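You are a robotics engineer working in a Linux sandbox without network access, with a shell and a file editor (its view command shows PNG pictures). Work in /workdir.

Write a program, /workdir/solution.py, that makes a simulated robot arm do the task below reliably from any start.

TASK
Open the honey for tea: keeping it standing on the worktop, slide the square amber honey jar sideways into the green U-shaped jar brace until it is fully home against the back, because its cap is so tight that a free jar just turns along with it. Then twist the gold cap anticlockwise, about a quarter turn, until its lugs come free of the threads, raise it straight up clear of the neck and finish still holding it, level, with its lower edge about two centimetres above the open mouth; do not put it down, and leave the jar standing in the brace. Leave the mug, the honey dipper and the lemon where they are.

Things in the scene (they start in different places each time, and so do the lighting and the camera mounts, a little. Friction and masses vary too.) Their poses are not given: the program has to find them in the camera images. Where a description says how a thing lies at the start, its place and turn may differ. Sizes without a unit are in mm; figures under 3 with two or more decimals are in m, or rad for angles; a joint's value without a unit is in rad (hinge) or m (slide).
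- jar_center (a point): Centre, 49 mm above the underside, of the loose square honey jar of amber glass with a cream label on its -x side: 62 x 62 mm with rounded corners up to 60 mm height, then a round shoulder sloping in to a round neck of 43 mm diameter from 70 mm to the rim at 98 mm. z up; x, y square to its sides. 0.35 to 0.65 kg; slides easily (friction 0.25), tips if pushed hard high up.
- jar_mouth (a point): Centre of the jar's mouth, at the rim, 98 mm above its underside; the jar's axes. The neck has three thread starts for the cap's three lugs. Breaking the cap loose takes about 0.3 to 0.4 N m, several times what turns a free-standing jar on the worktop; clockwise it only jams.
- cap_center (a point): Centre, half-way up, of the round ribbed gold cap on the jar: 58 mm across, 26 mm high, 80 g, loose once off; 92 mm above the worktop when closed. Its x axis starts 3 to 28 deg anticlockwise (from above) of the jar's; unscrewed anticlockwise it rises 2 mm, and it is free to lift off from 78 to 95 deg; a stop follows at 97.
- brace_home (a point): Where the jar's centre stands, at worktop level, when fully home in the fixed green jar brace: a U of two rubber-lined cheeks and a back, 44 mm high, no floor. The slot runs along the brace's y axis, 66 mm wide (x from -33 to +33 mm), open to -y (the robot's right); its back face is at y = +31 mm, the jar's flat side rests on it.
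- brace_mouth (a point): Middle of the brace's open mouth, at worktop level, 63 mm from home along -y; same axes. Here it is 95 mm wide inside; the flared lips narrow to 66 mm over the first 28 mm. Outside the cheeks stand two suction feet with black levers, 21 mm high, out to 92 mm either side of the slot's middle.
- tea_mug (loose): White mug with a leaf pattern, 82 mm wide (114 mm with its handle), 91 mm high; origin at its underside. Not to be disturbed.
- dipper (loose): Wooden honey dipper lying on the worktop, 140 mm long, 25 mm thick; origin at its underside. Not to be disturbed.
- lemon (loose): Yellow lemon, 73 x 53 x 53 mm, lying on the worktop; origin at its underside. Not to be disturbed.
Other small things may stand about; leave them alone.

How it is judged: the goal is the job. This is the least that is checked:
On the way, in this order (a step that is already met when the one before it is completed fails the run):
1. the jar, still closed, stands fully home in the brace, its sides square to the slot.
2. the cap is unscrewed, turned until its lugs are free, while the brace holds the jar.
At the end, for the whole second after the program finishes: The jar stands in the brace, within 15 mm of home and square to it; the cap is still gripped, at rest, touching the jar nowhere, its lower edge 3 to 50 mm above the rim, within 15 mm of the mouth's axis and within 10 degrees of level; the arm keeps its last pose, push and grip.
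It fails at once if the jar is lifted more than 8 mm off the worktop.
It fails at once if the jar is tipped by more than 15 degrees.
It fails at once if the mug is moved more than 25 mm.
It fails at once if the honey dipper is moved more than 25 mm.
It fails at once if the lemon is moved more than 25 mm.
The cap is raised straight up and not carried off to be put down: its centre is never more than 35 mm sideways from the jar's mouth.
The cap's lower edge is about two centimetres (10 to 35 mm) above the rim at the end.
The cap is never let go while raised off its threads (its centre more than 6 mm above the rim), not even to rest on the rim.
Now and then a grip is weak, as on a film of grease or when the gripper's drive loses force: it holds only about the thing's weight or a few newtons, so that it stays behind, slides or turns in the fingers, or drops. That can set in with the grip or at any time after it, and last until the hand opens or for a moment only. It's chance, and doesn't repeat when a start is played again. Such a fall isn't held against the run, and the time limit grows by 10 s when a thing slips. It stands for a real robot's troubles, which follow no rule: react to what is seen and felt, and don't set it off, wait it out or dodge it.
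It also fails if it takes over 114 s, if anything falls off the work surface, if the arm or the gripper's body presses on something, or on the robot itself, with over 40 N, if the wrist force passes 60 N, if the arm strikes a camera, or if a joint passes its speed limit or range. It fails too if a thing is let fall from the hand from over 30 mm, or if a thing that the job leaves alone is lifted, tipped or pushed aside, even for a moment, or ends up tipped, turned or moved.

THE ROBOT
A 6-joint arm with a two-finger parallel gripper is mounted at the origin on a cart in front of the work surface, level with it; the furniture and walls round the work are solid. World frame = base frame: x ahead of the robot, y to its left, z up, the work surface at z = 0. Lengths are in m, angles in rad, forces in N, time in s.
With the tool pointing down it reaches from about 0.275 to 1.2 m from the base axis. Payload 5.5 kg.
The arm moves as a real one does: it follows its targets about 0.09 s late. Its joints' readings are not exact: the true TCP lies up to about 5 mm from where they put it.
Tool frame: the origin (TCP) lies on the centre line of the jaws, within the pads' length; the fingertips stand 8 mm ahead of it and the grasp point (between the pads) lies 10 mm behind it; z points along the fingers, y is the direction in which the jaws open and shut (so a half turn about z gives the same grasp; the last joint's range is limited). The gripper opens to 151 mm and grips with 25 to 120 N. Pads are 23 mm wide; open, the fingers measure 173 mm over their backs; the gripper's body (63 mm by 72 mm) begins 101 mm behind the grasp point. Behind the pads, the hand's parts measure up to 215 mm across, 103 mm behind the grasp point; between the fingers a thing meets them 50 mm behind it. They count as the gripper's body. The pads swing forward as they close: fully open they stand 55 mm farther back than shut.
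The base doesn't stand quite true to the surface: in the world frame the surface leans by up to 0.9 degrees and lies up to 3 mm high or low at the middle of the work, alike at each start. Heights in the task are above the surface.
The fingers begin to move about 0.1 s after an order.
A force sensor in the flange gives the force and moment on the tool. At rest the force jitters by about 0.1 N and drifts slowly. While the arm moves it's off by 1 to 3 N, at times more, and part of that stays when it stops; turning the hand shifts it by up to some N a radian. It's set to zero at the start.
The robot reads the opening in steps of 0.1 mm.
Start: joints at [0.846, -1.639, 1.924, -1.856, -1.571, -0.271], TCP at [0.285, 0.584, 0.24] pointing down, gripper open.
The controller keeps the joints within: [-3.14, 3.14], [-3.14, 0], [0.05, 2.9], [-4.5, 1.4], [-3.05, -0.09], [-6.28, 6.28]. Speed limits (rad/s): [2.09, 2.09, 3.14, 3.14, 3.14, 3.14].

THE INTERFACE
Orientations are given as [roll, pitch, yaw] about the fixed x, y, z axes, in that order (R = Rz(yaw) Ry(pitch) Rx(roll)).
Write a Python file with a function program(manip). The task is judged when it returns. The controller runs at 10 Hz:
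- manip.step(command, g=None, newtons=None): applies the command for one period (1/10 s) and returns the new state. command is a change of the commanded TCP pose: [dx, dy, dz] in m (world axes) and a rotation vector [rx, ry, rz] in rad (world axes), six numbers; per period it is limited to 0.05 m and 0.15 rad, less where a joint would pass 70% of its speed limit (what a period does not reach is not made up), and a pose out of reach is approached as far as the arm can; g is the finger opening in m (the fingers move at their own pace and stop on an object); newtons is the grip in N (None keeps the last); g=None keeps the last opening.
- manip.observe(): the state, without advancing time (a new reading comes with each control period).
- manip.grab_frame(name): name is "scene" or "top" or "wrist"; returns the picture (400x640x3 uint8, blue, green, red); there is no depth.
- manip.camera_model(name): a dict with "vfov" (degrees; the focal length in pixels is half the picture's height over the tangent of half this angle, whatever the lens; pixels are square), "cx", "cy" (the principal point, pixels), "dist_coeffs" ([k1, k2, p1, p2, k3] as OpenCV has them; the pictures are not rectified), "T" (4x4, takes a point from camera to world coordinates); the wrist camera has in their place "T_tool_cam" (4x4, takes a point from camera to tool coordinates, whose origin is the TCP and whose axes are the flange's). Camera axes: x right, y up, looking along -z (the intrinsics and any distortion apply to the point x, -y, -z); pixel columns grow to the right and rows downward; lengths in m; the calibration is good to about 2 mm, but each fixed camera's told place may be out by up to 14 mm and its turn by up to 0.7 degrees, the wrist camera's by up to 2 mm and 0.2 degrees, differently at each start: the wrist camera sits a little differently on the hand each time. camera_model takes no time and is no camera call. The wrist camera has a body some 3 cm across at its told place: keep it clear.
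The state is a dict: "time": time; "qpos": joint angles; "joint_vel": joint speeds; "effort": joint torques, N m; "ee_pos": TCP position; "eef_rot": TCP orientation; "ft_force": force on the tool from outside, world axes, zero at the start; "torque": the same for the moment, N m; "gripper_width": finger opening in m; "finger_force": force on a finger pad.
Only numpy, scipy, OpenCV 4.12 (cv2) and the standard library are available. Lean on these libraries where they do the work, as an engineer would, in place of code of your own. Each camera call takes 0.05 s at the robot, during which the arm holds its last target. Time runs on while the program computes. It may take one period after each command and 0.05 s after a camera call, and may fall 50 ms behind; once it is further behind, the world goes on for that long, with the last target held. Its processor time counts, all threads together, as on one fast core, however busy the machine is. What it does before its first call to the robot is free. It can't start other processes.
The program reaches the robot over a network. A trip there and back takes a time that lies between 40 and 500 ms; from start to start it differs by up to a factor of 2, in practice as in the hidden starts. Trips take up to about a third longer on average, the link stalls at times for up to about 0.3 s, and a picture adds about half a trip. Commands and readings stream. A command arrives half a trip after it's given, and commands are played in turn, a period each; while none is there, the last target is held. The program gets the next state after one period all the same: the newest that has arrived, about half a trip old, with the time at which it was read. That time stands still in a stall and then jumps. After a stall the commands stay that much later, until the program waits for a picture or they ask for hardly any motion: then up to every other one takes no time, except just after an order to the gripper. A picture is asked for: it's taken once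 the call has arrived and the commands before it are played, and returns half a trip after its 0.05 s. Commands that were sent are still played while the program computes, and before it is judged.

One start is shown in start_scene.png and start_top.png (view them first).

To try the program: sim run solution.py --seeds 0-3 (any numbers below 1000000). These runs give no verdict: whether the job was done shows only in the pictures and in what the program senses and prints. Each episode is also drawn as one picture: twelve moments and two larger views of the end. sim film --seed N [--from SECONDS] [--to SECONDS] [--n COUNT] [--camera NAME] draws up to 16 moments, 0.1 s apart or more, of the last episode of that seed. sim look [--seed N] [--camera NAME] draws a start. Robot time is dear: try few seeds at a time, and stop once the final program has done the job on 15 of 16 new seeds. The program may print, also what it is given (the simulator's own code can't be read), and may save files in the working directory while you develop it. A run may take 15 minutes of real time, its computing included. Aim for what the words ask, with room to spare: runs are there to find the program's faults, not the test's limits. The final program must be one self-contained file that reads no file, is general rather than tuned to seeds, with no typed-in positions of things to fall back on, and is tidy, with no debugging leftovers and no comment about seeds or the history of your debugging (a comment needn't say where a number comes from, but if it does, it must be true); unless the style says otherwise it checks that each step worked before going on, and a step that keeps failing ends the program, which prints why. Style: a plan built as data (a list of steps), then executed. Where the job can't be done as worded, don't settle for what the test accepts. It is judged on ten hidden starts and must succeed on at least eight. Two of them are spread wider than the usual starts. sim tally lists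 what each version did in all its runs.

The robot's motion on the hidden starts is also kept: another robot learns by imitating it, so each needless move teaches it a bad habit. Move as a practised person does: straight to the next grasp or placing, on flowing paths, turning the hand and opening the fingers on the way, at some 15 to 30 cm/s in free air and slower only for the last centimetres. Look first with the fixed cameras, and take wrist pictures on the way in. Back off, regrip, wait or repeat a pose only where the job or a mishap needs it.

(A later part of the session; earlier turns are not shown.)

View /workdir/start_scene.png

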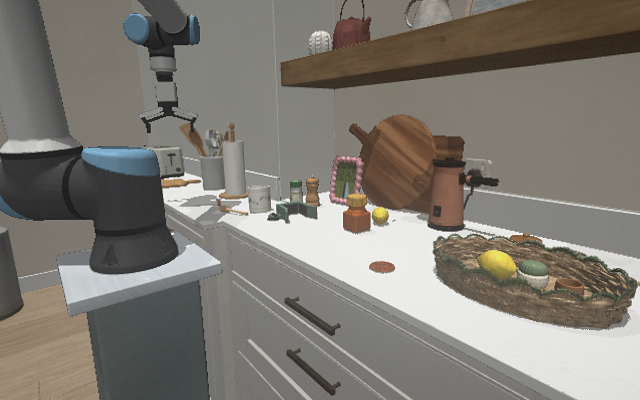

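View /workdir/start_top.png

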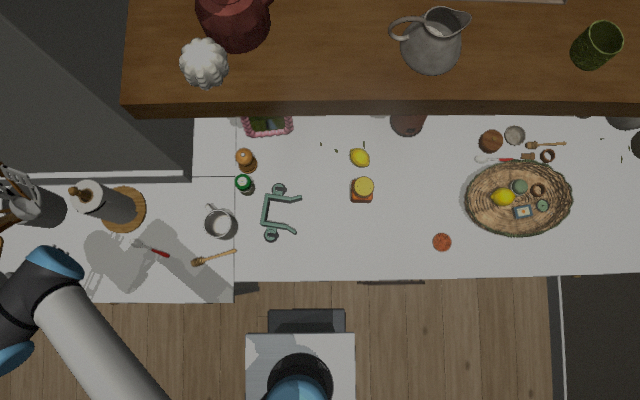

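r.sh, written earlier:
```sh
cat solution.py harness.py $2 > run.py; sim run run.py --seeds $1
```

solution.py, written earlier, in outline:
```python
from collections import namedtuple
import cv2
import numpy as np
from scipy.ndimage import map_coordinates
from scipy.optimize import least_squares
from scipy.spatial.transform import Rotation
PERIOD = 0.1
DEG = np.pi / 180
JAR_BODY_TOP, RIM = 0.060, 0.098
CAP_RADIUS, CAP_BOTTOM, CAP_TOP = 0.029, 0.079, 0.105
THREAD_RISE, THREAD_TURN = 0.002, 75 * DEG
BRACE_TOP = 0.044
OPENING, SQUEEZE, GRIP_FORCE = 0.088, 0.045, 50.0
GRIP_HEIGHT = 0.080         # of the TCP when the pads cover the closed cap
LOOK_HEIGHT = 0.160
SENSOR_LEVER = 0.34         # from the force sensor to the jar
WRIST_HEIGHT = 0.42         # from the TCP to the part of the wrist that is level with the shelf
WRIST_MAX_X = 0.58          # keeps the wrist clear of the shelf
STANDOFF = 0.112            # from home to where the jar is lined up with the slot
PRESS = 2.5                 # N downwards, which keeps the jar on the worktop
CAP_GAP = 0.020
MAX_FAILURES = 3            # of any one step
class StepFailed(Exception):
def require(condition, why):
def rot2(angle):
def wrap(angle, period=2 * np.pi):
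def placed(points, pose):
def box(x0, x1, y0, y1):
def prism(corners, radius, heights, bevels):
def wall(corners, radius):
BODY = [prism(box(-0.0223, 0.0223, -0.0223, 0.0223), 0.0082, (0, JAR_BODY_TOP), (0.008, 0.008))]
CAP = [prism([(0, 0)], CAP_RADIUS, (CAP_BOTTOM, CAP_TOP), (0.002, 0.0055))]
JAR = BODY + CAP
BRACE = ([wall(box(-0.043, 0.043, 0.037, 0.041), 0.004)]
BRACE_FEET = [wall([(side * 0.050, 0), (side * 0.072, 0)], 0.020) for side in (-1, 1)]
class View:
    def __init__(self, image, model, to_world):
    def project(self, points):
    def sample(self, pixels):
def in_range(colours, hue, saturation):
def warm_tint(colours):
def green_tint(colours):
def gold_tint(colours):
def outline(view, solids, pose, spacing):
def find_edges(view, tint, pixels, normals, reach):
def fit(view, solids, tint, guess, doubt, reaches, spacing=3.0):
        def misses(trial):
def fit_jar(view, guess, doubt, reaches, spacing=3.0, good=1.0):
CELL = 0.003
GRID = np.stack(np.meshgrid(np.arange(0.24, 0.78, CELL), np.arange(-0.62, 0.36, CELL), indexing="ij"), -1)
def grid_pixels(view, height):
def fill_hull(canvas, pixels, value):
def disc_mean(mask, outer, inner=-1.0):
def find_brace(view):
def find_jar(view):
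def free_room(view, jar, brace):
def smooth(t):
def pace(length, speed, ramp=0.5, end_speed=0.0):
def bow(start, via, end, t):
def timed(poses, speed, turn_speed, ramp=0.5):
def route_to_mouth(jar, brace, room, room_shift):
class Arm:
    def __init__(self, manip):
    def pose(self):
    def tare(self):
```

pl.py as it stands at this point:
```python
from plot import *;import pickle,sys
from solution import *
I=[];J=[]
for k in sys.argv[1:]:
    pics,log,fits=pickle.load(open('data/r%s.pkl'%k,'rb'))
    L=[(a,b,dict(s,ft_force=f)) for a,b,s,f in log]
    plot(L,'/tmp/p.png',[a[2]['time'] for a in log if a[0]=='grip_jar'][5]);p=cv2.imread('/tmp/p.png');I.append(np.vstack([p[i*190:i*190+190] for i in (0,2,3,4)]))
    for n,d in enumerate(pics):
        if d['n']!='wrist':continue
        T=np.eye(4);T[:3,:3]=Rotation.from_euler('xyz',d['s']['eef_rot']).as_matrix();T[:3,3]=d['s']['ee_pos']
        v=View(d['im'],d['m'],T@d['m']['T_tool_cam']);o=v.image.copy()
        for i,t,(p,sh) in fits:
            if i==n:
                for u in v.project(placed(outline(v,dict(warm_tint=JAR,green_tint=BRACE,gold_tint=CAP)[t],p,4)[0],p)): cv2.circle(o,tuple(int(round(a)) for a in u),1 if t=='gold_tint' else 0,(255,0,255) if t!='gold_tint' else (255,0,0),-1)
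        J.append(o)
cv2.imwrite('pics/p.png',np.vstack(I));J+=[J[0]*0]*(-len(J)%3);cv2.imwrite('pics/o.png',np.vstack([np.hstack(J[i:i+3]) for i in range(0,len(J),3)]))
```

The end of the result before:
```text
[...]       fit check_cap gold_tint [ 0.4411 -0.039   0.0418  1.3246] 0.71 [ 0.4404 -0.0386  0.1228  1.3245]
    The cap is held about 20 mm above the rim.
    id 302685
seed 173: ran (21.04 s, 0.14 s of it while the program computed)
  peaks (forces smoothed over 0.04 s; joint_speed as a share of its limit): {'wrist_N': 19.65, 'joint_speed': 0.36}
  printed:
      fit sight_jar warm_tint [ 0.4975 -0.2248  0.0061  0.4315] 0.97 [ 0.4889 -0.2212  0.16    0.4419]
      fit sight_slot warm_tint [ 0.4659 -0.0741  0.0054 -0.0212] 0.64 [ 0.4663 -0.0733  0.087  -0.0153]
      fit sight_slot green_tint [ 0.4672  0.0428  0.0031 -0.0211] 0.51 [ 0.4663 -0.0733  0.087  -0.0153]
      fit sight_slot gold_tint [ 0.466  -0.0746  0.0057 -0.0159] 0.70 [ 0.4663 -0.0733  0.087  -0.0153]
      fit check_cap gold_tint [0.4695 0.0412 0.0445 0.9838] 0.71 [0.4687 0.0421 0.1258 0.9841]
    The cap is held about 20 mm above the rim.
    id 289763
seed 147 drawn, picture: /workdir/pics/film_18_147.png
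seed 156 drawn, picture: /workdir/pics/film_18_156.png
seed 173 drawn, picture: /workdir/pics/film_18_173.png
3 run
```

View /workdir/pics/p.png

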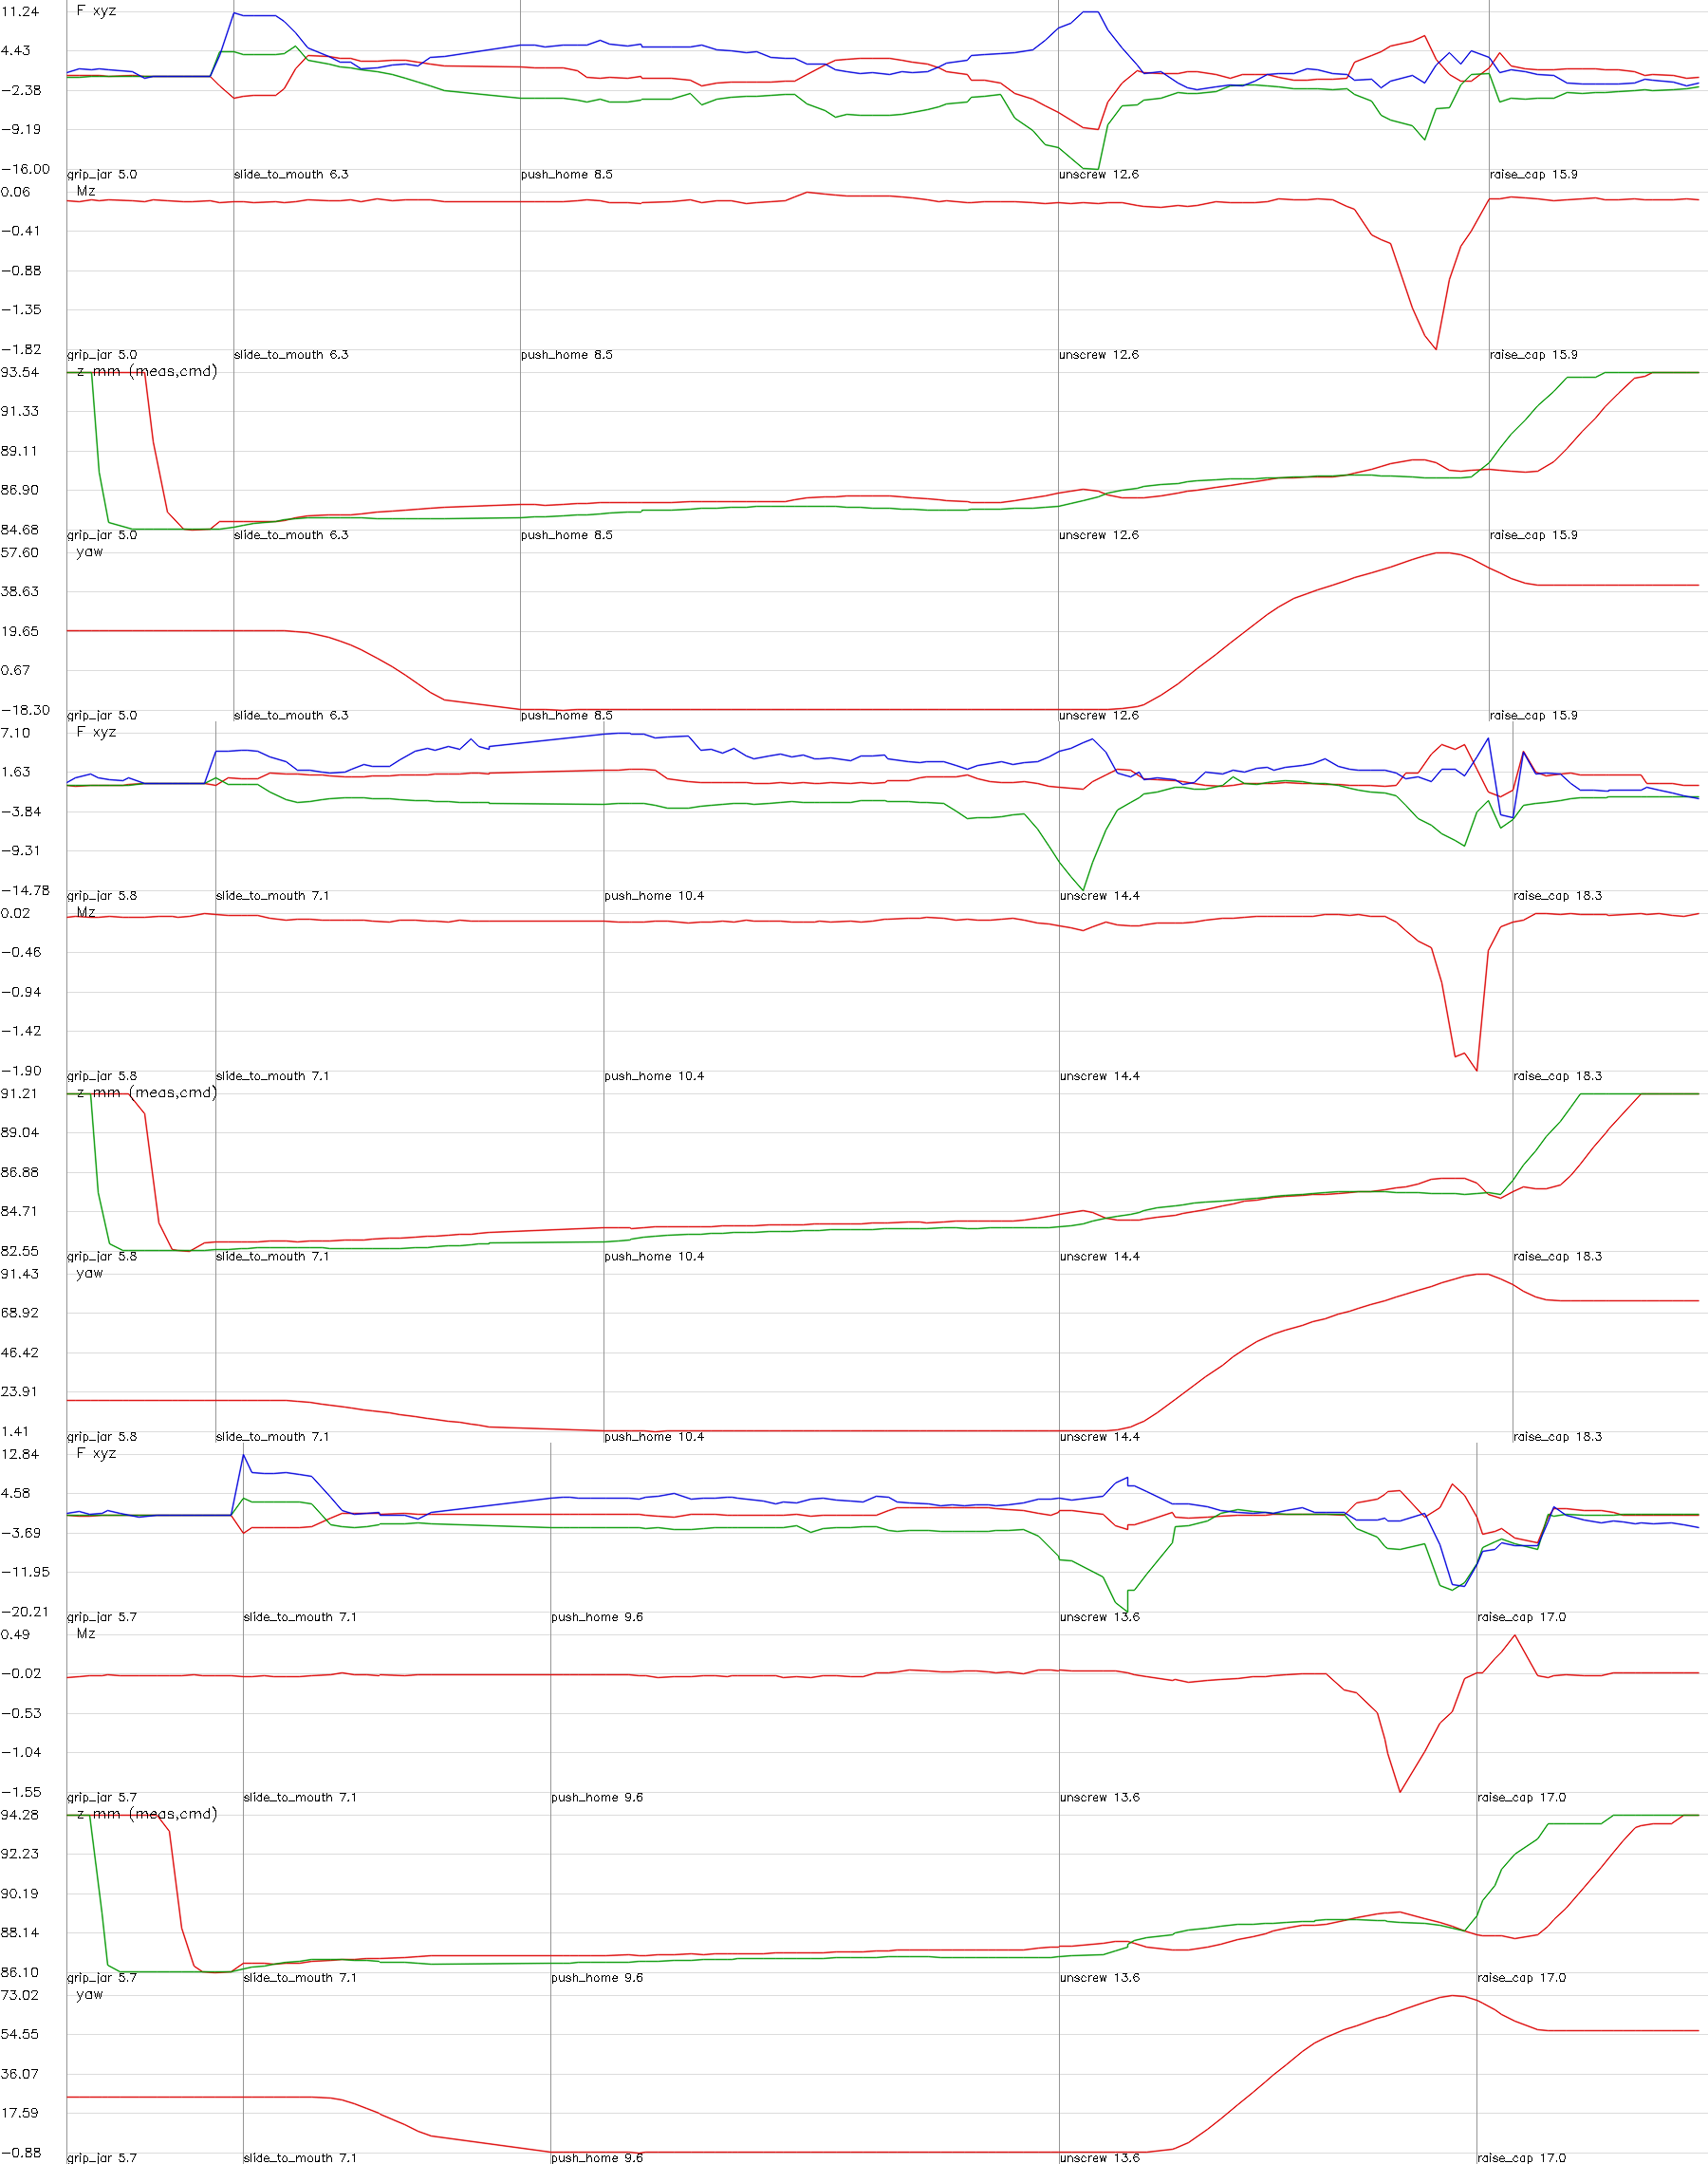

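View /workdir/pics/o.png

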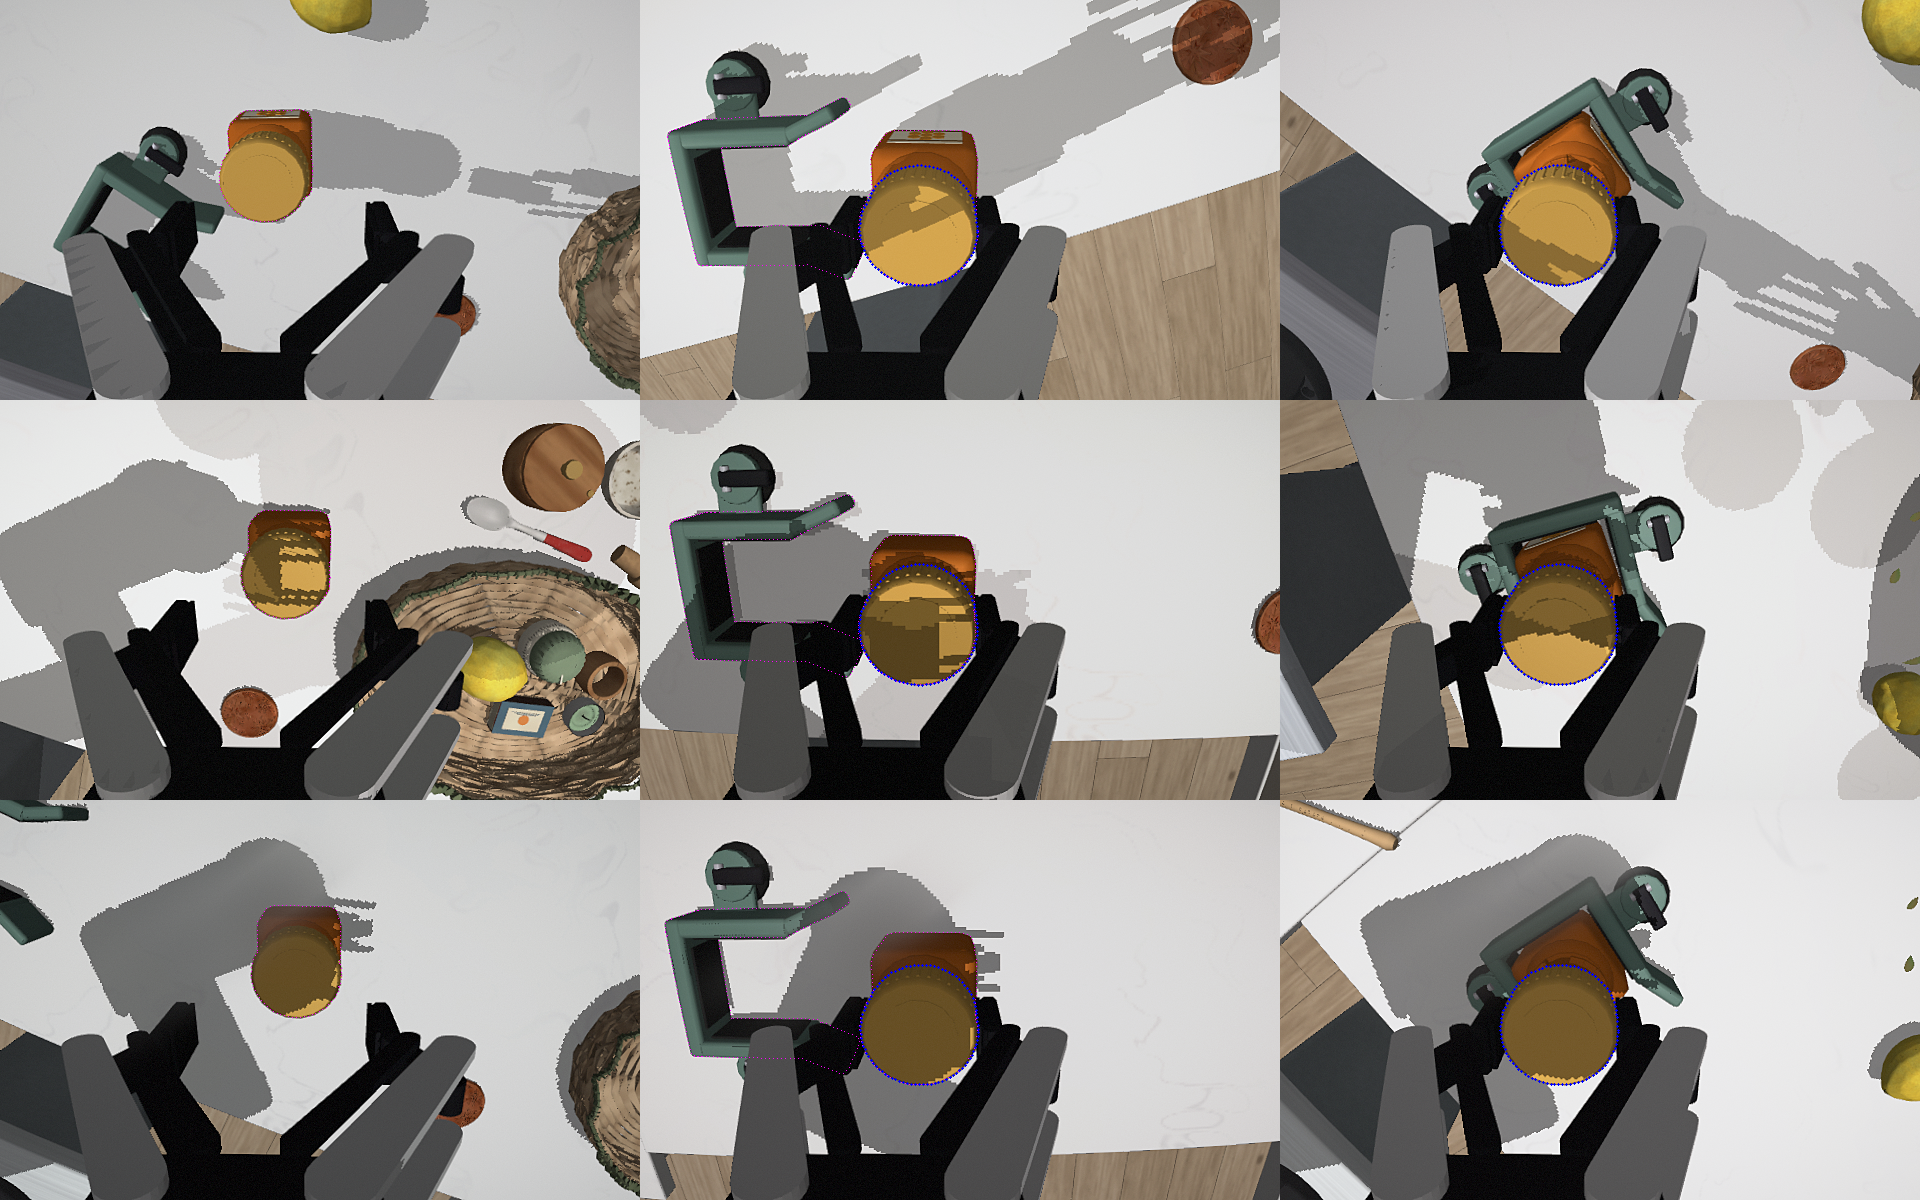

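```bash
cd /workdir; cat > slow.py <<'E'
def _uns(self):
    arm=self.arm
    for i in range(20): arm.step_in_contact([0,0,0,0],np.eye(2))
    arm.look('wrist');s=arm.target[3];z=arm.pose.copy()
    def go(d):
        arm.step_in_contact([0,0,0,d*DEG],np.eye(2));print('%.1f %.3f'%((arm.pose[3]-s)/DEG,arm.resistance),arm.force.round(1),((arm.pose-z)[:3]*1e3).round(2))
    for i in range(45): go(.25)
    arm.look('wrist')
    for i in range(26): go(1.5)
    arm.look('wrist')
    for i in range(100):
        go(.5)
        if arm.resistance>.5:break
    arm.look('wrist')
    for i in range(12): go(-1)
    arm.look('wrist')
def _chk(self):
    arm=self.arm;arm.move(arm.target+[0,0,.02,0],.1);arm.move(np.r_[arm.target[:2]-rot2(arm.target[3])@[.07,.0],.145,arm.target[3]],.1);arm.look('wrist')
    arm.move(np.r_[arm.target[:2]+rot2(arm.target[3])@[.06,.14],.13,arm.target[3]],.1);arm.look('wrist')
PLAN[7]=PLAN[7]._replace(action=_uns);PLAN[9]=PLAN[9]._replace(action=_chk)
E
sh r.sh 173 slow.py | tee out.txt; python3 pl.py $(awk '$1=="id"{print $2}' out.txt)
```

View /workdir/pics/o.png

```text
seed 173: ran (40.35 s, 0.09 s of it while the program computed)
  peaks (forces smoothed over 0.04 s; joint_speed as a share of its limit): {'wrist_N': 18.65, 'joint_speed': 0.36}
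  printed:
      fit sight_jar warm_tint [ 0.4975 -0.2248  0.0061  0.4314] 0.97 [ 0.4889 -0.2212  0.16    0.4419]
      fit sight_slot warm_tint [ 0.4658 -0.0741  0.0054 -0.0208] 0.63 [ 0.4663 -0.0733  0.087  -0.0153]
      fit sight_slot green_tint [ 0.4672  0.0428  0.003  -0.0209] 0.50 [ 0.4663 -0.0733  0.087  -0.0153]
      fit sight_slot gold_tint [ 0.4659 -0.0746  0.0056 -0.0157] 0.70 [ 0.4663 -0.0733  0.087  -0.0153]
    -0.0 0.037 [-1.5 -0.5  3.2] [0.01 0.01 0.  ]
    -0.0 0.029 [-1.5 -0.6  3.1] [-0.02  0.01 -0.01]
    -0.0 0.032 [-1.5 -0.6  3.4] [0.01 0.01 0.01]
    -0.0 0.033 [-1.5 -0.6  3.1] [-0.    0.01  0.  ]
    -0.0 0.028 [-1.5 -0.6  3.2] [0.02 0.   0.01]
    0.0 0.048 [-1.4 -0.6  3.1] [0.   0.02 0.  ]
    0.2 0.063 [-0.6 -0.4  2.6] [0.   0.01 0.02]
    0.4 0.079 [ 0.3 -0.3  2.1] [ 0.03 -0.    0.03]
    0.6 0.074 [ 0.4 -0.2  1.8] [ 0.01 -0.01  0.04]
    0.8 0.073 [ 0.4 -0.2  1.7] [-0.   -0.02  0.07]
    1.3 0.058 [ 0.4 -0.1  1.7] [-0.07 -0.02  0.08]
    1.4 0.068 [ 0.4 -0.   1.6] [-0.1  -0.    0.06]
    1.6 0.057 [0.3 0.  1.8] [-0.14 -0.02  0.06]
    2.0 0.068 [0.3 0.2 1.6] [-0.17 -0.03  0.06]
    2.2 0.075 [0.3 0.2 1.6] [-0.17 -0.03  0.05]
    2.5 0.064 [0.4 0.3 1.7] [-0.13 -0.02  0.06]
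    2.7 0.066 [0.3 0.3 1.8] [-0.13 -0.04  0.05]
    2.9 0.060 [0.3 0.4 1.7] [-0.12 -0.05  0.06]
    3.1 0.055 [0.3 0.4 1.8] [-0.1  -0.05  0.04]
    3.3 0.068 [0.3 0.4 1.8] [-0.12 -0.04  0.03]
    3.5 0.058 [0.3 0.4 1.6] [-0.07 -0.04  0.06]
    3.9 0.055 [0.2 0.4 2. ] [-0.06 -0.04  0.06]
    4.1 0.055 [0.1 0.4 2.4] [-0.04 -0.02  0.05]
    4.4 0.061 [0.  0.4 2.6] [-0.03 -0.03  0.05]
    4.6 0.060 [0.1 0.5 3. ] [-0.   -0.02  0.06]
    4.9 0.071 [0.  0.4 2.8] [-0.   -0.02  0.03]
    5.2 0.065 [-0.1  0.5  3. ] [ 0.   -0.01  0.03]
    5.4 0.066 [-0.2  0.4  3.3] [ 0.03 -0.01  0.04]
    5.7 0.073 [-0.2  0.4  3.7] [ 0.05 -0.    0.05]
    5.9 0.065 [-0.3  0.3  4. ] [ 0.06 -0.    0.05]
    6.1 0.068 [-0.4  0.2  3.8] [ 0.05 -0.01  0.04]
    6.4 0.056 [-0.4  0.2  3.8] [0.06 0.   0.07]
    6.6 0.067 [-0.1  0.1  3.5] [0.06 0.02 0.06]
    6.9 0.072 [-0.2  0.   4. ] [0.05 0.02 0.06]
    7.2 0.068 [-0.3 -0.   3.8] [0.05 0.02 0.06]
    7.4 0.073 [-0.1 -0.1  3.2] [0.05 0.05 0.09]
    7.6 0.066 [-0.1 -0.1  3.2] [0.03 0.03 0.09]
    7.8 0.071 [-0.2 -0.1  3.2] [0.01 0.03 0.09]
    7.9 0.063 [-0.2 -0.1  3.4] [0.02 0.04 0.1 ]
    8.1 0.068 [-0.2 -0.2  3.2] [0.01 0.05 0.12]
    8.7 0.060 [-0.2 -0.2  3.3] [-0.02  0.04  0.15]
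    8.8 0.047 [-0.3 -0.3  3.1] [-0.04  0.05  0.13]
    9.1 0.057 [-0.3 -0.3  3.1] [-0.06  0.06  0.13]
    9.4 0.053 [-0.4 -0.3  2.9] [-0.06  0.04  0.16]
    9.6 0.069 [-0.4 -0.3  3.2] [-0.07  0.04  0.16]
    11.2 0.062 [-0.4 -0.5  2.7] [-0.1  -0.02  0.22]
    11.2 0.061 [-0.4 -0.5  2.8] [-0.11 -0.01  0.21]
    11.2 0.059 [-0.4 -0.5  2.7] [-0.11 -0.    0.2 ]
    11.2 0.059 [-0.4 -0.5  2.6] [-0.12 -0.    0.2 ]
    11.2 0.064 [-0.4 -0.5  2.6] [-0.11 -0.02  0.21]
    11.3 0.059 [-0.4 -0.6  3. ] [-0.12 -0.    0.21]
    12.2 0.057 [-0.4 -0.6  2.9] [-0.11 -0.02  0.22]
    13.7 0.055 [-0.3 -0.7  3.1] [-0.09 -0.05  0.25]
    15.0 0.041 [-0.3 -0.8  3.6] [-0.07 -0.07  0.28]
    15.5 0.059 [-0.2 -0.8  3.5] [-0.04 -0.07  0.3 ]
    16.8 0.059 [-0.2 -0.8  3.4] [-0.03 -0.09  0.32]
    20.1 0.020 [-0.  -0.9  4.3] [-0.01 -0.12  0.36]
    21.5 0.017 [ 0.1 -0.8  4.4] [ 0.03 -0.15  0.4 ]
    23.0 0.001 [ 0.2 -0.8  4.6] [ 0.03 -0.16  0.41]
    24.5 0.032 [ 0.2 -0.6  4.5] [ 0.07 -0.19  0.46]
    25.8 0.022 [ 0.3 -0.5  4.9] [ 0.08 -0.18  0.48]
    26.8 0.026 [ 0.3 -0.4  5.1] [ 0.08 -0.21  0.5 ]
    28.3 0.007 [ 0.3 -0.2  4.6] [ 0.09 -0.21  0.53]
    30.5 0.035 [ 0.3 -0.1  6.1] [ 0.12 -0.23  0.58]
    32.0 0.022 [0.3 0.  5.6] [ 0.11 -0.24  0.6 ]
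    33.4 0.024 [0.4 0.1 5.2] [ 0.14 -0.26  0.63]
    34.0 0.032 [0.4 0.1 5.5] [ 0.14 -0.26  0.65]
    35.3 0.011 [0.3 0.1 5.6] [ 0.13 -0.26  0.67]
    36.8 0.005 [0.3 0.2 5. ] [ 0.12 -0.27  0.68]
    39.3 0.018 [0.4 0.1 4.8] [ 0.11 -0.28  0.71]
    40.4 0.017 [0.4 0.1 5.2] [ 0.11 -0.28  0.72]
    50.2 0.002 [ 0.5 -0.1  3.8] [ 0.08 -0.27  0.89]
    50.2 0.006 [ 0.5 -0.1  3.6] [ 0.09 -0.26  0.9 ]
    50.3 0.001 [ 0.5 -0.1  3.7] [ 0.06 -0.24  0.88]
    50.2 0.003 [ 0.5 -0.1  3.8] [ 0.07 -0.25  0.89]
    50.2 -0.002 [ 0.5 -0.1  3.9] [ 0.08 -0.26  0.89]
    50.2 0.003 [ 0.5 -0.1  3.9] [ 0.08 -0.26  0.89]
    50.3 0.000 [ 0.5 -0.1  3.6] [ 0.05 -0.24  0.87]
    51.2 0.007 [ 0.4 -0.   3.7] [ 0.06 -0.25  0.9 ]
    51.8 -0.011 [ 0.4 -0.   3.6] [ 0.07 -0.24  0.92]
    52.1 -0.019 [ 0.4 -0.   3.9] [ 0.06 -0.25  0.91]
    52.5 -0.014 [ 0.4 -0.1  3.8] [ 0.07 -0.25  0.92]
    53.0 -0.014 [ 0.4 -0.   3.8] [ 0.09 -0.25  0.95]
    53.3 -0.015 [ 0.4 -0.   3.6] [ 0.08 -0.24  0.93]
    53.8 -0.017 [0.3 0.  3.4] [ 0.06 -0.23  0.93]
    54.7 -0.027 [0.3 0.1 2.9] [ 0.06 -0.21  0.95]
    55.1 -0.022 [0.3 0.1 2.9] [ 0.1  -0.24  0.98]
    55.6 -0.020 [0.3 0.1 3. ] [ 0.09 -0.24  0.98]
    56.0 -0.018 [ 0.1 -0.   2.9] [ 0.08 -0.24  1.  ]
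    56.5 -0.011 [-0.4 -0.7  2.7] [ 0.05 -0.27  0.99]
    57.2 0.022 [-0.7 -1.7  3.2] [ 0.02 -0.32  1.01]
    57.7 0.066 [-0.3 -2.5  2.3] [ 0.03 -0.37  1.  ]
    58.2 0.101 [ 0.4 -3.5  1.9] [ 0.12 -0.45  1.07]
    58.7 0.148 [ 0.9 -4.1  1.8] [ 0.16 -0.49  1.09]
    58.9 0.164 [ 1.2 -4.3  1.9] [ 0.18 -0.51  1.1 ]
    59.2 0.187 [ 1.5 -4.5  1.1] [ 0.24 -0.55  1.14]
    60.0 0.236 [ 2.6 -5.1  1. ] [ 0.35 -0.62  1.22]
    60.4 0.267 [ 3.3 -5.4  1.7] [ 0.42 -0.7   1.28]
    60.9 0.332 [ 3.4 -6.1  1.8] [ 0.44 -0.78  1.32]
    61.2 0.381 [ 3.7 -6.4  1.6] [ 0.47 -0.83  1.33]
    61.6 0.377 [ 3.3 -6.9  1.9] [ 0.49 -0.93  1.35]
    62.1 0.385 [ 3.1 -7.2  2. ] [ 0.54 -1.05  1.37]
    62.5 0.427 [ 2.9 -7.4  2.3] [ 0.54 -1.15  1.37]
    63.0 0.552 [ 2.9 -7.3  2.4] [ 0.59 -1.25  1.37]
    66.7 0.887 [-5.8 -5.2  5.1] [ 0.28 -2.03  0.83]
    66.7 0.889 [-5.8 -5.4  5.5] [ 0.31 -2.04  0.84]
    66.7 0.894 [-5.7 -5.4  5.5] [ 0.31 -2.05  0.84]
    66.7 0.884 [-5.7 -5.4  5.5] [ 0.33 -2.07  0.85]
    66.7 0.896 [-5.7 -5.4  5.6] [ 0.3  -2.05  0.84]
    66.7 0.838 [-5.6 -5.3  4.8] [ 0.3  -2.08  0.83]
    65.7 0.563 [-3.7 -3.2  4.1] [ 0.22 -2.05  0.86]
    64.4 0.500 [-1.4  1.   4.4] [ 0.22 -1.92  0.97]
    63.4 0.313 [-0.7  1.1  3.7] [ 0.16 -1.98  1.03]
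    62.8 0.246 [-0.6  1.1  2.9] [ 0.08 -2.03  1.04]
    61.8 0.098 [1.2 1.  2.2] [-0.   -2.19  1.1 ]
    60.9 0.015 [2.4 1.6 2. ] [-0.04 -2.2   1.14]
    id 289763
seed 173 drawn, picture: /workdir/pics/film_19_173.png
1 run
```

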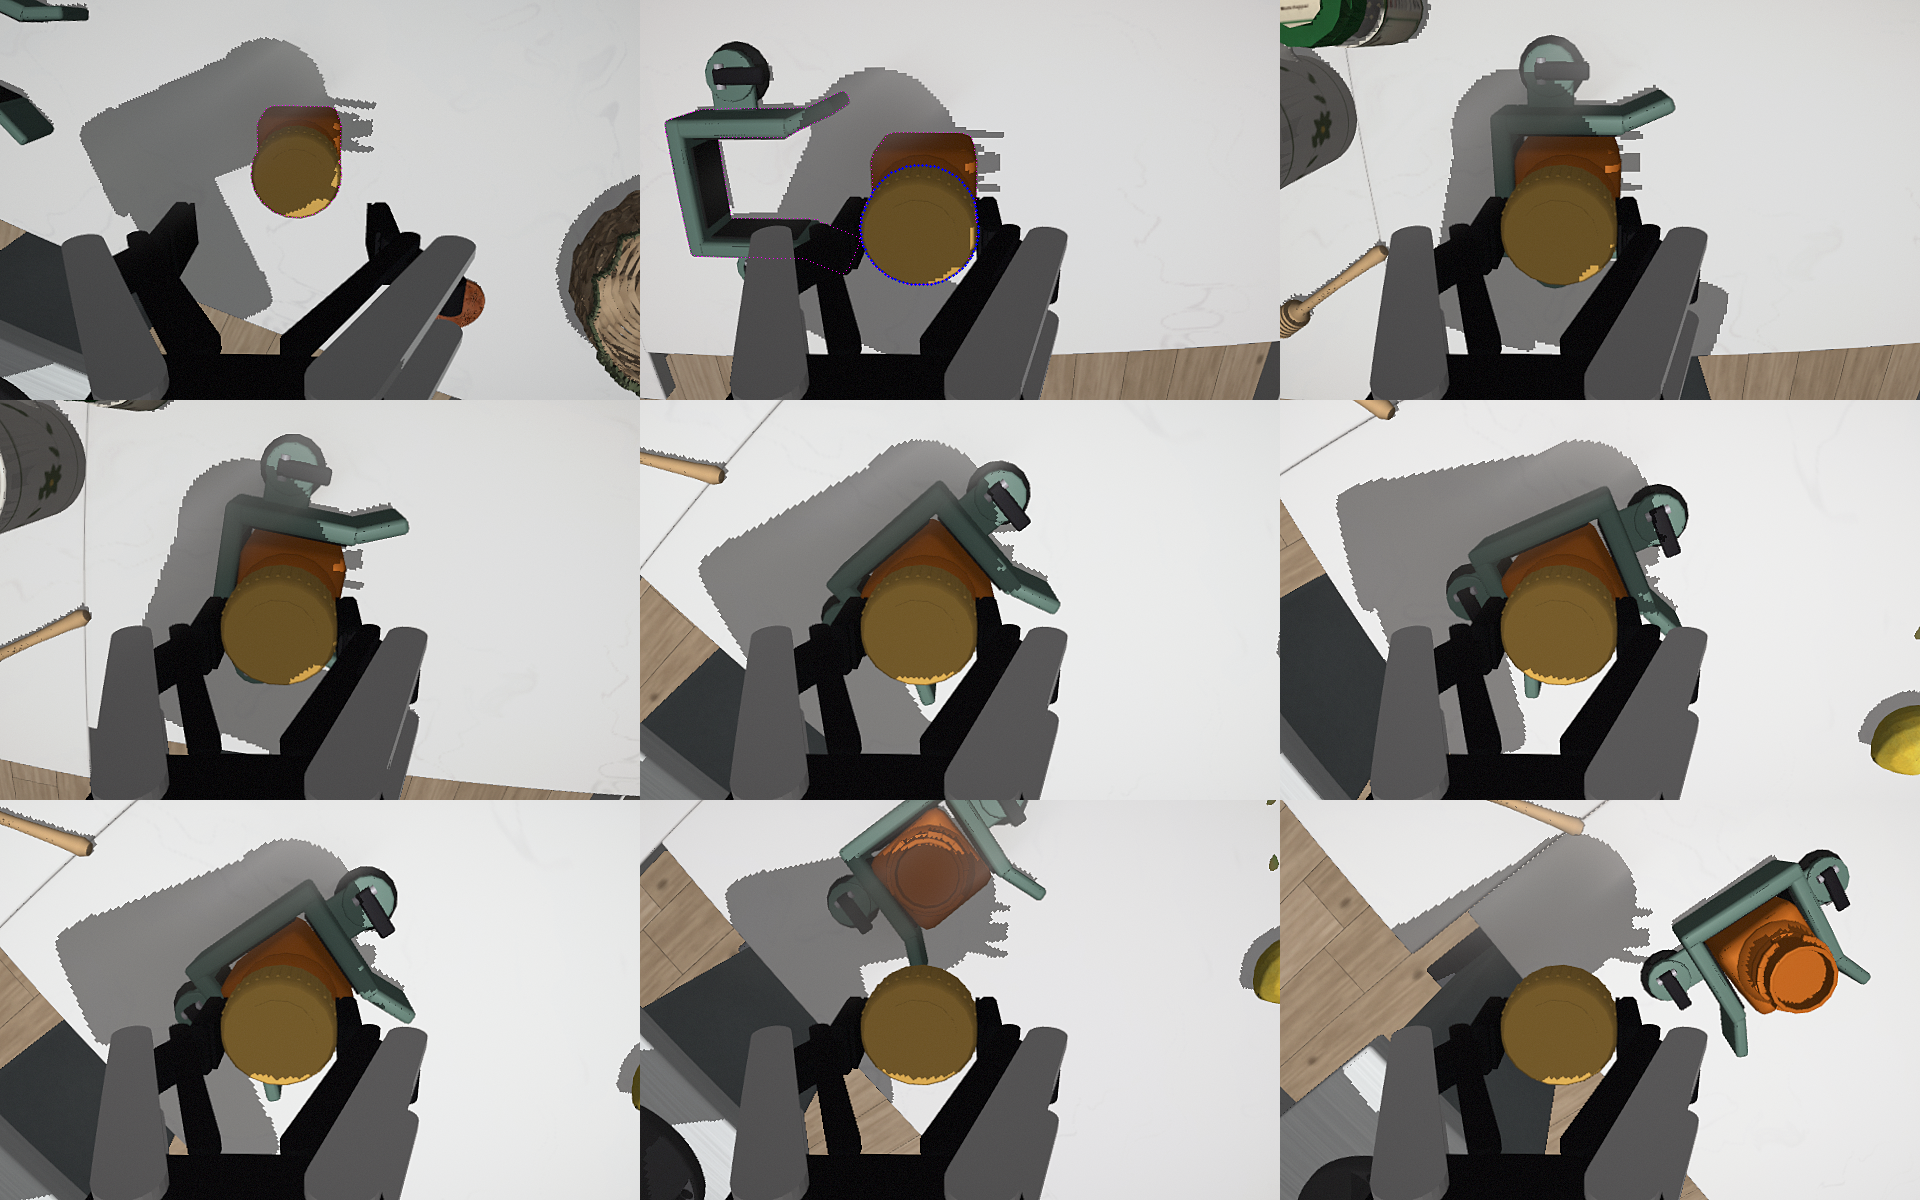

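```bash
cd /workdir; cat > watch.py <<'E'
def _reach(self):
    arm=self.arm;arm.move(np.r_[self.jar[:2]-[.03,0],.14,0.3],.45,via=np.r_[self.jar[:2]+[-.05,.2],.22,.3],opening=OPENING)
    for i in range(12): arm.look('wrist')
    arm.move(np.r_[self.jar[:2],.16,0.3],.2)
def _turn(self):
    arm=self.arm;arm.look('wrist');s=arm.target[3]
    for k in range(2):
        for i in range(12):
            arm.step_in_contact([0,0,0,1.5*DEG],np.eye(2));print('%.1f %.3f'%((arm.pose[3]-s)/DEG,arm.resistance),arm.force.round(1))
        v=arm.look('wrist');fit_jar(v,arm.pose+self.jar_in_hand,[.003,.003,.001,.3],(10,6,3,2))
    print(self.jar_in_hand)
PLAN[1]=PLAN[1]._replace(action=_reach);PLAN[4]=PLAN[4]._replace(action=_turn);del PLAN[5:]
E
sh r.sh 156 watch.py | tee out.txt; cat > t6.py <<'E'
from solution import *
import pickle,sys
pics,log,fits=pickle.load(open('data/r%s.pkl'%sys.argv[1],'rb'));j=[f for f in fits if f[0]==13][0][2][0];I=[]
for d in pics[1:13]:
    T=np.eye(4);T[:3,:3]=Rotation.from_euler('xyz',d['s']['eef_rot']).as_matrix();T[:3,3]=d['s']['ee_pos']
    v=View(d['im'],d['m'],T@d['m']['T_tool_cam']);c,_=fit(v,CAP,gold_tint,j,[.01]*4,(10,4,2))
    a=np.radians(np.arange(0,360,.25));r=np.linspace(.017,.031,50)
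    P=np.stack([c[0]+r[:,None]*np.cos(a),c[1]+r[:,None]*np.sin(a),np.full((50,len(a)),c[2]+.103)],-1)
    o=v.sample(v.project(P.reshape(-1,3)).reshape(50,-1,2));cv2.putText(o,'%.1f'%d['s']['time'],(0,15),0,.5,(0,0,0));I.append(o)
cv2.imwrite('pics/o.png',np.vstack(I))
E
python3 t6.py $(awk '$1=="id"{print $2}' out.txt)
```

View /workdir/pics/o.png

```text
seed 156: ran (16.55 s, 0.07 s of it while the program computed)
  peaks (forces smoothed over 0.04 s; joint_speed as a share of its limit): {'wrist_N': 8.57, 'joint_speed': 0.5}
  printed:
      fit sight_jar warm_tint [ 0.525  -0.213   0.0052  0.3612] 0.91 [ 0.5272 -0.2285  0.16    0.3001]
    0.0 -0.002 [-0.8  0.9  6.7]
    0.0 0.002 [-0.8  0.9  6.5]
    0.0 0.005 [-0.8  0.9  6.6]
    0.0 0.026 [-0.7  0.9  6.5]
    1.3 0.069 [-0.4  1.3  6.7]
    2.9 0.058 [-0.3  1.1  6.2]
    5.0 0.053 [-0.2  0.7  6. ]
    6.4 0.053 [-0.1  0.5  5.3]
    7.9 0.070 [0.  0.3 4.9]
    9.5 0.067 [0.2 0.  5.8]
    9.5 0.067 [0.2 0.  5.8]
    12.5 0.017 [ 0.2 -0.2  5. ]
      fit _turn warm_tint [ 0.5245 -0.2135  0.0052  0.4024] 0.62 [ 0.5253 -0.2131  0.0862  0.6137]
      fit _turn warm_tint [ 0.5204 -0.2166 -0.0029  1.2473] 0.31 [ 0.5253 -0.2131  0.0862  0.6137]
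      fit _turn warm_tint [ 0.5246 -0.2133  0.0055  0.3901] 0.63 [ 0.5253 -0.2131  0.0862  0.6137]
    18.0 0.033 [ 0.3 -0.   5.4]
    18.0 0.036 [ 0.3 -0.   5.4]
    18.0 0.031 [ 0.3 -0.   5.3]
    19.0 0.026 [0.2 0.2 5.3]
    20.4 0.014 [0.1 0.4 5.2]
    21.9 0.032 [0.1 0.7 5.2]
    23.3 0.031 [0.2 0.8 6. ]
    24.5 0.031 [0.1 0.9 5. ]
    25.9 0.009 [0.1 0.9 5.6]
    27.6 0.024 [0.2 0.8 6.1]
    29.1 0.019 [0.3 0.6 5.6]
    30.4 -0.001 [0.2 0.4 5.2]
      fit _turn warm_tint [ 0.524  -0.2156  0.0023  0.905 ] 0.35 [ 0.5253 -0.213   0.0866  0.9273]
      fit _turn warm_tint [ 0.5251 -0.214   0.0053  1.8877] 0.48 [ 0.5253 -0.213   0.0866  0.9273]
      fit _turn warm_tint [ 0.5251 -0.2126  0.007   0.3772] 0.59 [ 0.5253 -0.213   0.0866  0.9273]
    [ 0.      0.     -0.08    0.0612]
    id 299897
seed 156 drawn, picture: /workdir/pics/film_20_156.png
1 run
```

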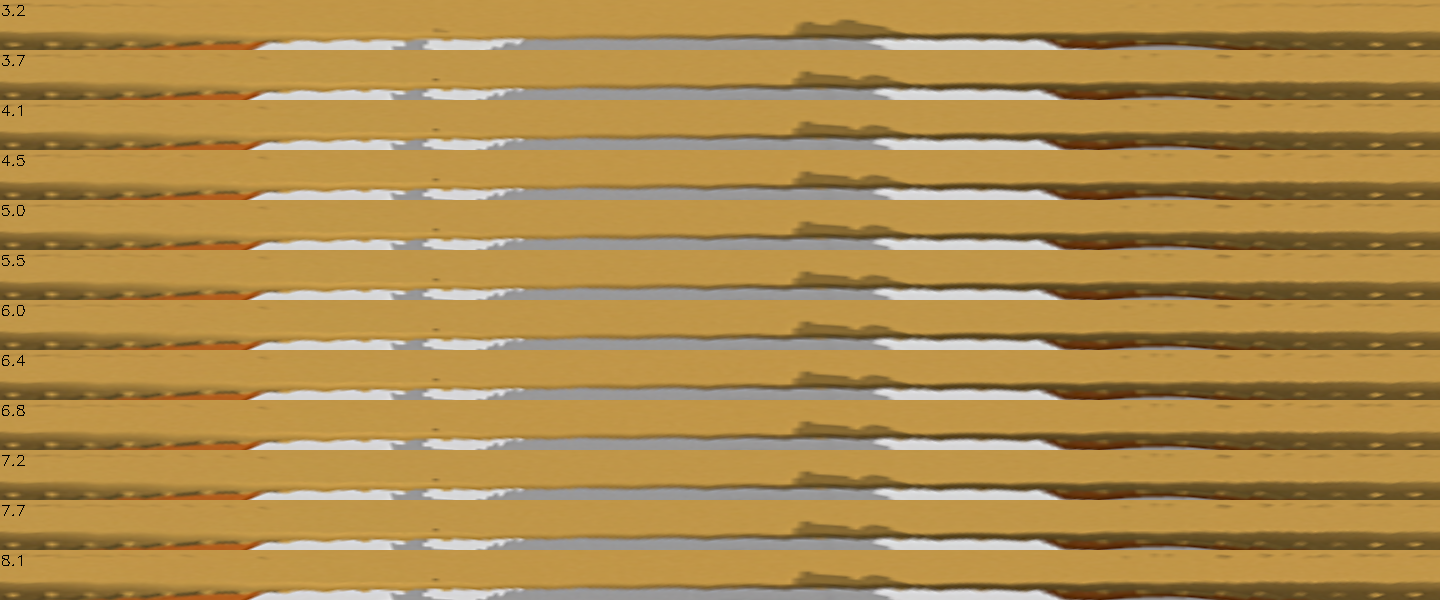

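```bash
cd /workdir; cat > win.py <<'E'
def _uns(self):
    arm=self.arm
    for i in range(10): arm.step_in_contact([0,0,0,0],np.eye(2))
    s=arm.target[3]
    def go(d): arm.step_in_contact([0,0,d*DEG*THREAD_RISE/THREAD_TURN*.7,d*DEG],np.eye(2))
    for i in range(16): go(3)
    for k in range(14):
        for i in range(5): go(0)
        r=arm.resistance;f=arm.force;z=arm.target.copy();o=[]
        for h in (1,2,3):
            arm.step(z+[0,0,h*1e-3,0])
            for i in range(6): arm.step()
            o.append(arm.force[2])
        print('%.1f %.2f'%((z[3]-s)/DEG,r),f.round(1),np.round(o,1),z[2])
        arm.step(z+[0,0,.0015,0]);arm.step(z)
        for i in range(4): arm.step()
        if r>.3:break
        for i in range(3): go(1)
PLAN[7]=PLAN[7]._replace(action=_uns);del PLAN[8:]
E
sh r.sh 147 win.py
cat > t7.py <<'E'
from solution import *
import pickle,util
np.set_printoptions(precision=4,suppress=True)
sets=[]
for e,b,j in ((0,[.496,.066,0.003,.04],[.486,-.319,0.005,.27]),(1,[.459,-.068,0.001,-.243],[.425,-.229,0.004,-.54])):
    D=pickle.load(open('data/e%d.pkl'%e,'rb'))
    if e==0: D+=pickle.load(open('data/x0.pkl','rb'))[0][:2]
    sets.append(([View(d['im'],d['m'],util.tool(d['s'])@d['m']['T_tool_cam']) for d in D],np.array(b),np.array(j)))
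def sdist(v,S,pose,T):
    H=[cv2.convexHull(v.project(placed(s,pose)).astype(np.float32)) for s in S]
    return np.array([max(cv2.pointPolygonTest(h,t,True) for h in H) for t in T.tolist()])
P0=dict(half=.031,corner=.008,b0=.004,b1=.006,top=.06,capr=.029,c0=.002,c1=.004,ctop=.105)
def get(P):
    c=P['half']-P['corner'];return [prism(box(-c,c,-c,c),P['corner'],(0,P['top']),(P['b0'],P['b1'])),prism([(0,0)],P['capr'],(.079,P['ctop']),(P['c0'],P['c1']))]
keys=list(P0);P=dict(P0);poses=[s[2] for s in sets]
for it in range(3):
    S=get(P);obs=[]
    for k,s in enumerate(sets):
        for v in s[0]:
            p,sh=fit(v,S,warm_tint,poses[k],[.02,.02,.003,.1],(12,5,3))
            if it==2: print(k,p,sh,fit(v,BRACE,green_tint,s[1],[.02,.02,.003,.1],(12,5,3)))
            pts,n=outline(v,S,p,3);px=v.project(placed(pts,p));o=find_edges(v,warm_tint,px,n,3);ok=np.isfinite(o)
            if sh>.3: obs.append((k,v,px[ok]+o[ok,None]*n[ok]))
    def res(x):
        Q=dict(zip(keys,x[8:]));S=get(Q)
        return np.concatenate([sdist(v,S,x[4*k:4*k+4],T) for k,v,T in obs]+[(x[8:]-[P0[k] for k in keys])/.003])
    def jac(x):
        r=res(x);return np.array([(res(x+1e-4*e)-r)/1e-4 for e in np.eye(len(x))]).T
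    r=least_squares(res,np.r_[poses[0],poses[1],[P[k] for k in keys]],jac,loss='cauchy',f_scale=.7,x_scale=1e-3,max_nfev=15)
    poses=[r.x[:4],r.x[4:8]];P.update(zip(keys,r.x[8:]))
    print(poses,{k:round(float(P[k])*1000,1) for k in keys},np.median(abs(r.fun)))
E
OMP_NUM_THREADS=1 python3 t7.py
```

```text
seed 147: ran (8.99 s, 0.09 s of it while the program computed)
  peaks (forces smoothed over 0.04 s; joint_speed as a share of its limit): {'wrist_N': 8.18, 'joint_speed': 0.34}
  printed:
      fit sight_jar warm_tint [ 0.5858 -0.4208  0.0025  0.3211] 0.99 [ 0.5806 -0.4231  0.16    0.3353]
    slide_to_mouth the grip on the cap has failed
    id 302685
seed 147 drawn, picture: /workdir/pics/film_21_147.png
1 run
[array([ 0.4851, -0.3195,  0.0021,  0.2632]), array([ 0.4251, -0.229 , -0.0004, -0.542 ])] {'half': 30.7, 'corner': 9.9, 'b0': 14.0, 'b1': 0.6, 'top': 55.6, 'capr': 29.0, 'c0': 11.0, 'c1': 1.0, 'ctop': 106.4} 0.5060811546801377
[array([ 0.4852, -0.3195,  0.0021,  0.2632]), array([ 0.4251, -0.229 , -0.0004, -0.542 ])] {'half': 30.7, 'corner': 9.8, 'b0': 14.0, 'b1': 0.6, 'top': 55.5, 'capr': 29.0, 'c0': 11.0, 'c1': 1.0, 'ctop': 106.3} 0.498981563588345
0 [ 0.4878 -0.3167  0.0059  0.2654] 0.5714285714285714 (array([0.4965, 0.067 , 0.0024, 0.0394]), np.float64(0.7330508474576272))
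0 [ 0.4856 -0.3199  0.0008  0.2618] 0.352112676056338 (array([0.4966, 0.0666, 0.0032, 0.0391]), np.float64(0.717948717948718))
0 [ 0.4861 -0.3187  0.0015  0.2754] 0.8205128205128205 (array([0.4951, 0.0669, 0.0027, 0.0392]), np.float64(0.7160493827160493))
0 [ 0.4857 -0.3197  0.0019  0.2764] 0.32710280373831774 (array([0.496, 0.066, 0.003, 0.04 ]), 0.0)
0 [ 0.4843 -0.3194  0.001   0.2699] 0.8833333333333333 (array([0.496, 0.066, 0.003, 0.04 ]), 0.0)
0 [ 0.4845 -0.3199  0.0018  0.2809] 0.9202898550724637 (array([0.496, 0.066, 0.003, 0.04 ]), 0.0)
1 [ 0.4252 -0.2289 -0.0008 -0.5445] 0.9813084112149533 (array([ 0.4587, -0.0675,  0.0003, -0.2429]), np.float64(0.7835497835497836))
1 [ 0.4254 -0.2288 -0.     -0.5372] 0.9534883720930233 (array([ 0.4587, -0.0678,  0.0012, -0.2429]), np.float64(0.753731343283582))
1 [ 0.4249 -0.2288  0.001  -0.5384] 0.8148148148148148 (array([ 0.4572, -0.0674,  0.0007, -0.2438]), np.float64(0.7416666666666667))
1 [ 0.4237 -0.2319 -0.0007 -0.543 ] 0.719626168224299 (array([ 0.4577, -0.0706,  0.0017, -0.2452]), np.float64(0.5725190839694656))
[array([ 0.4852, -0.3195,  0.0021,  0.2632]), array([ 0.4251, -0.229 , -0.0004, -0.542 ])] {'half': 30.7, 'corner': 9.8, 'b0': 13.9, 'b1': 0.7, 'top': 55.5, 'capr': 29.0, 'c0': 11.0, 'c1': 1.0, 'ctop': 106.3} 0.47833835851048484
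```

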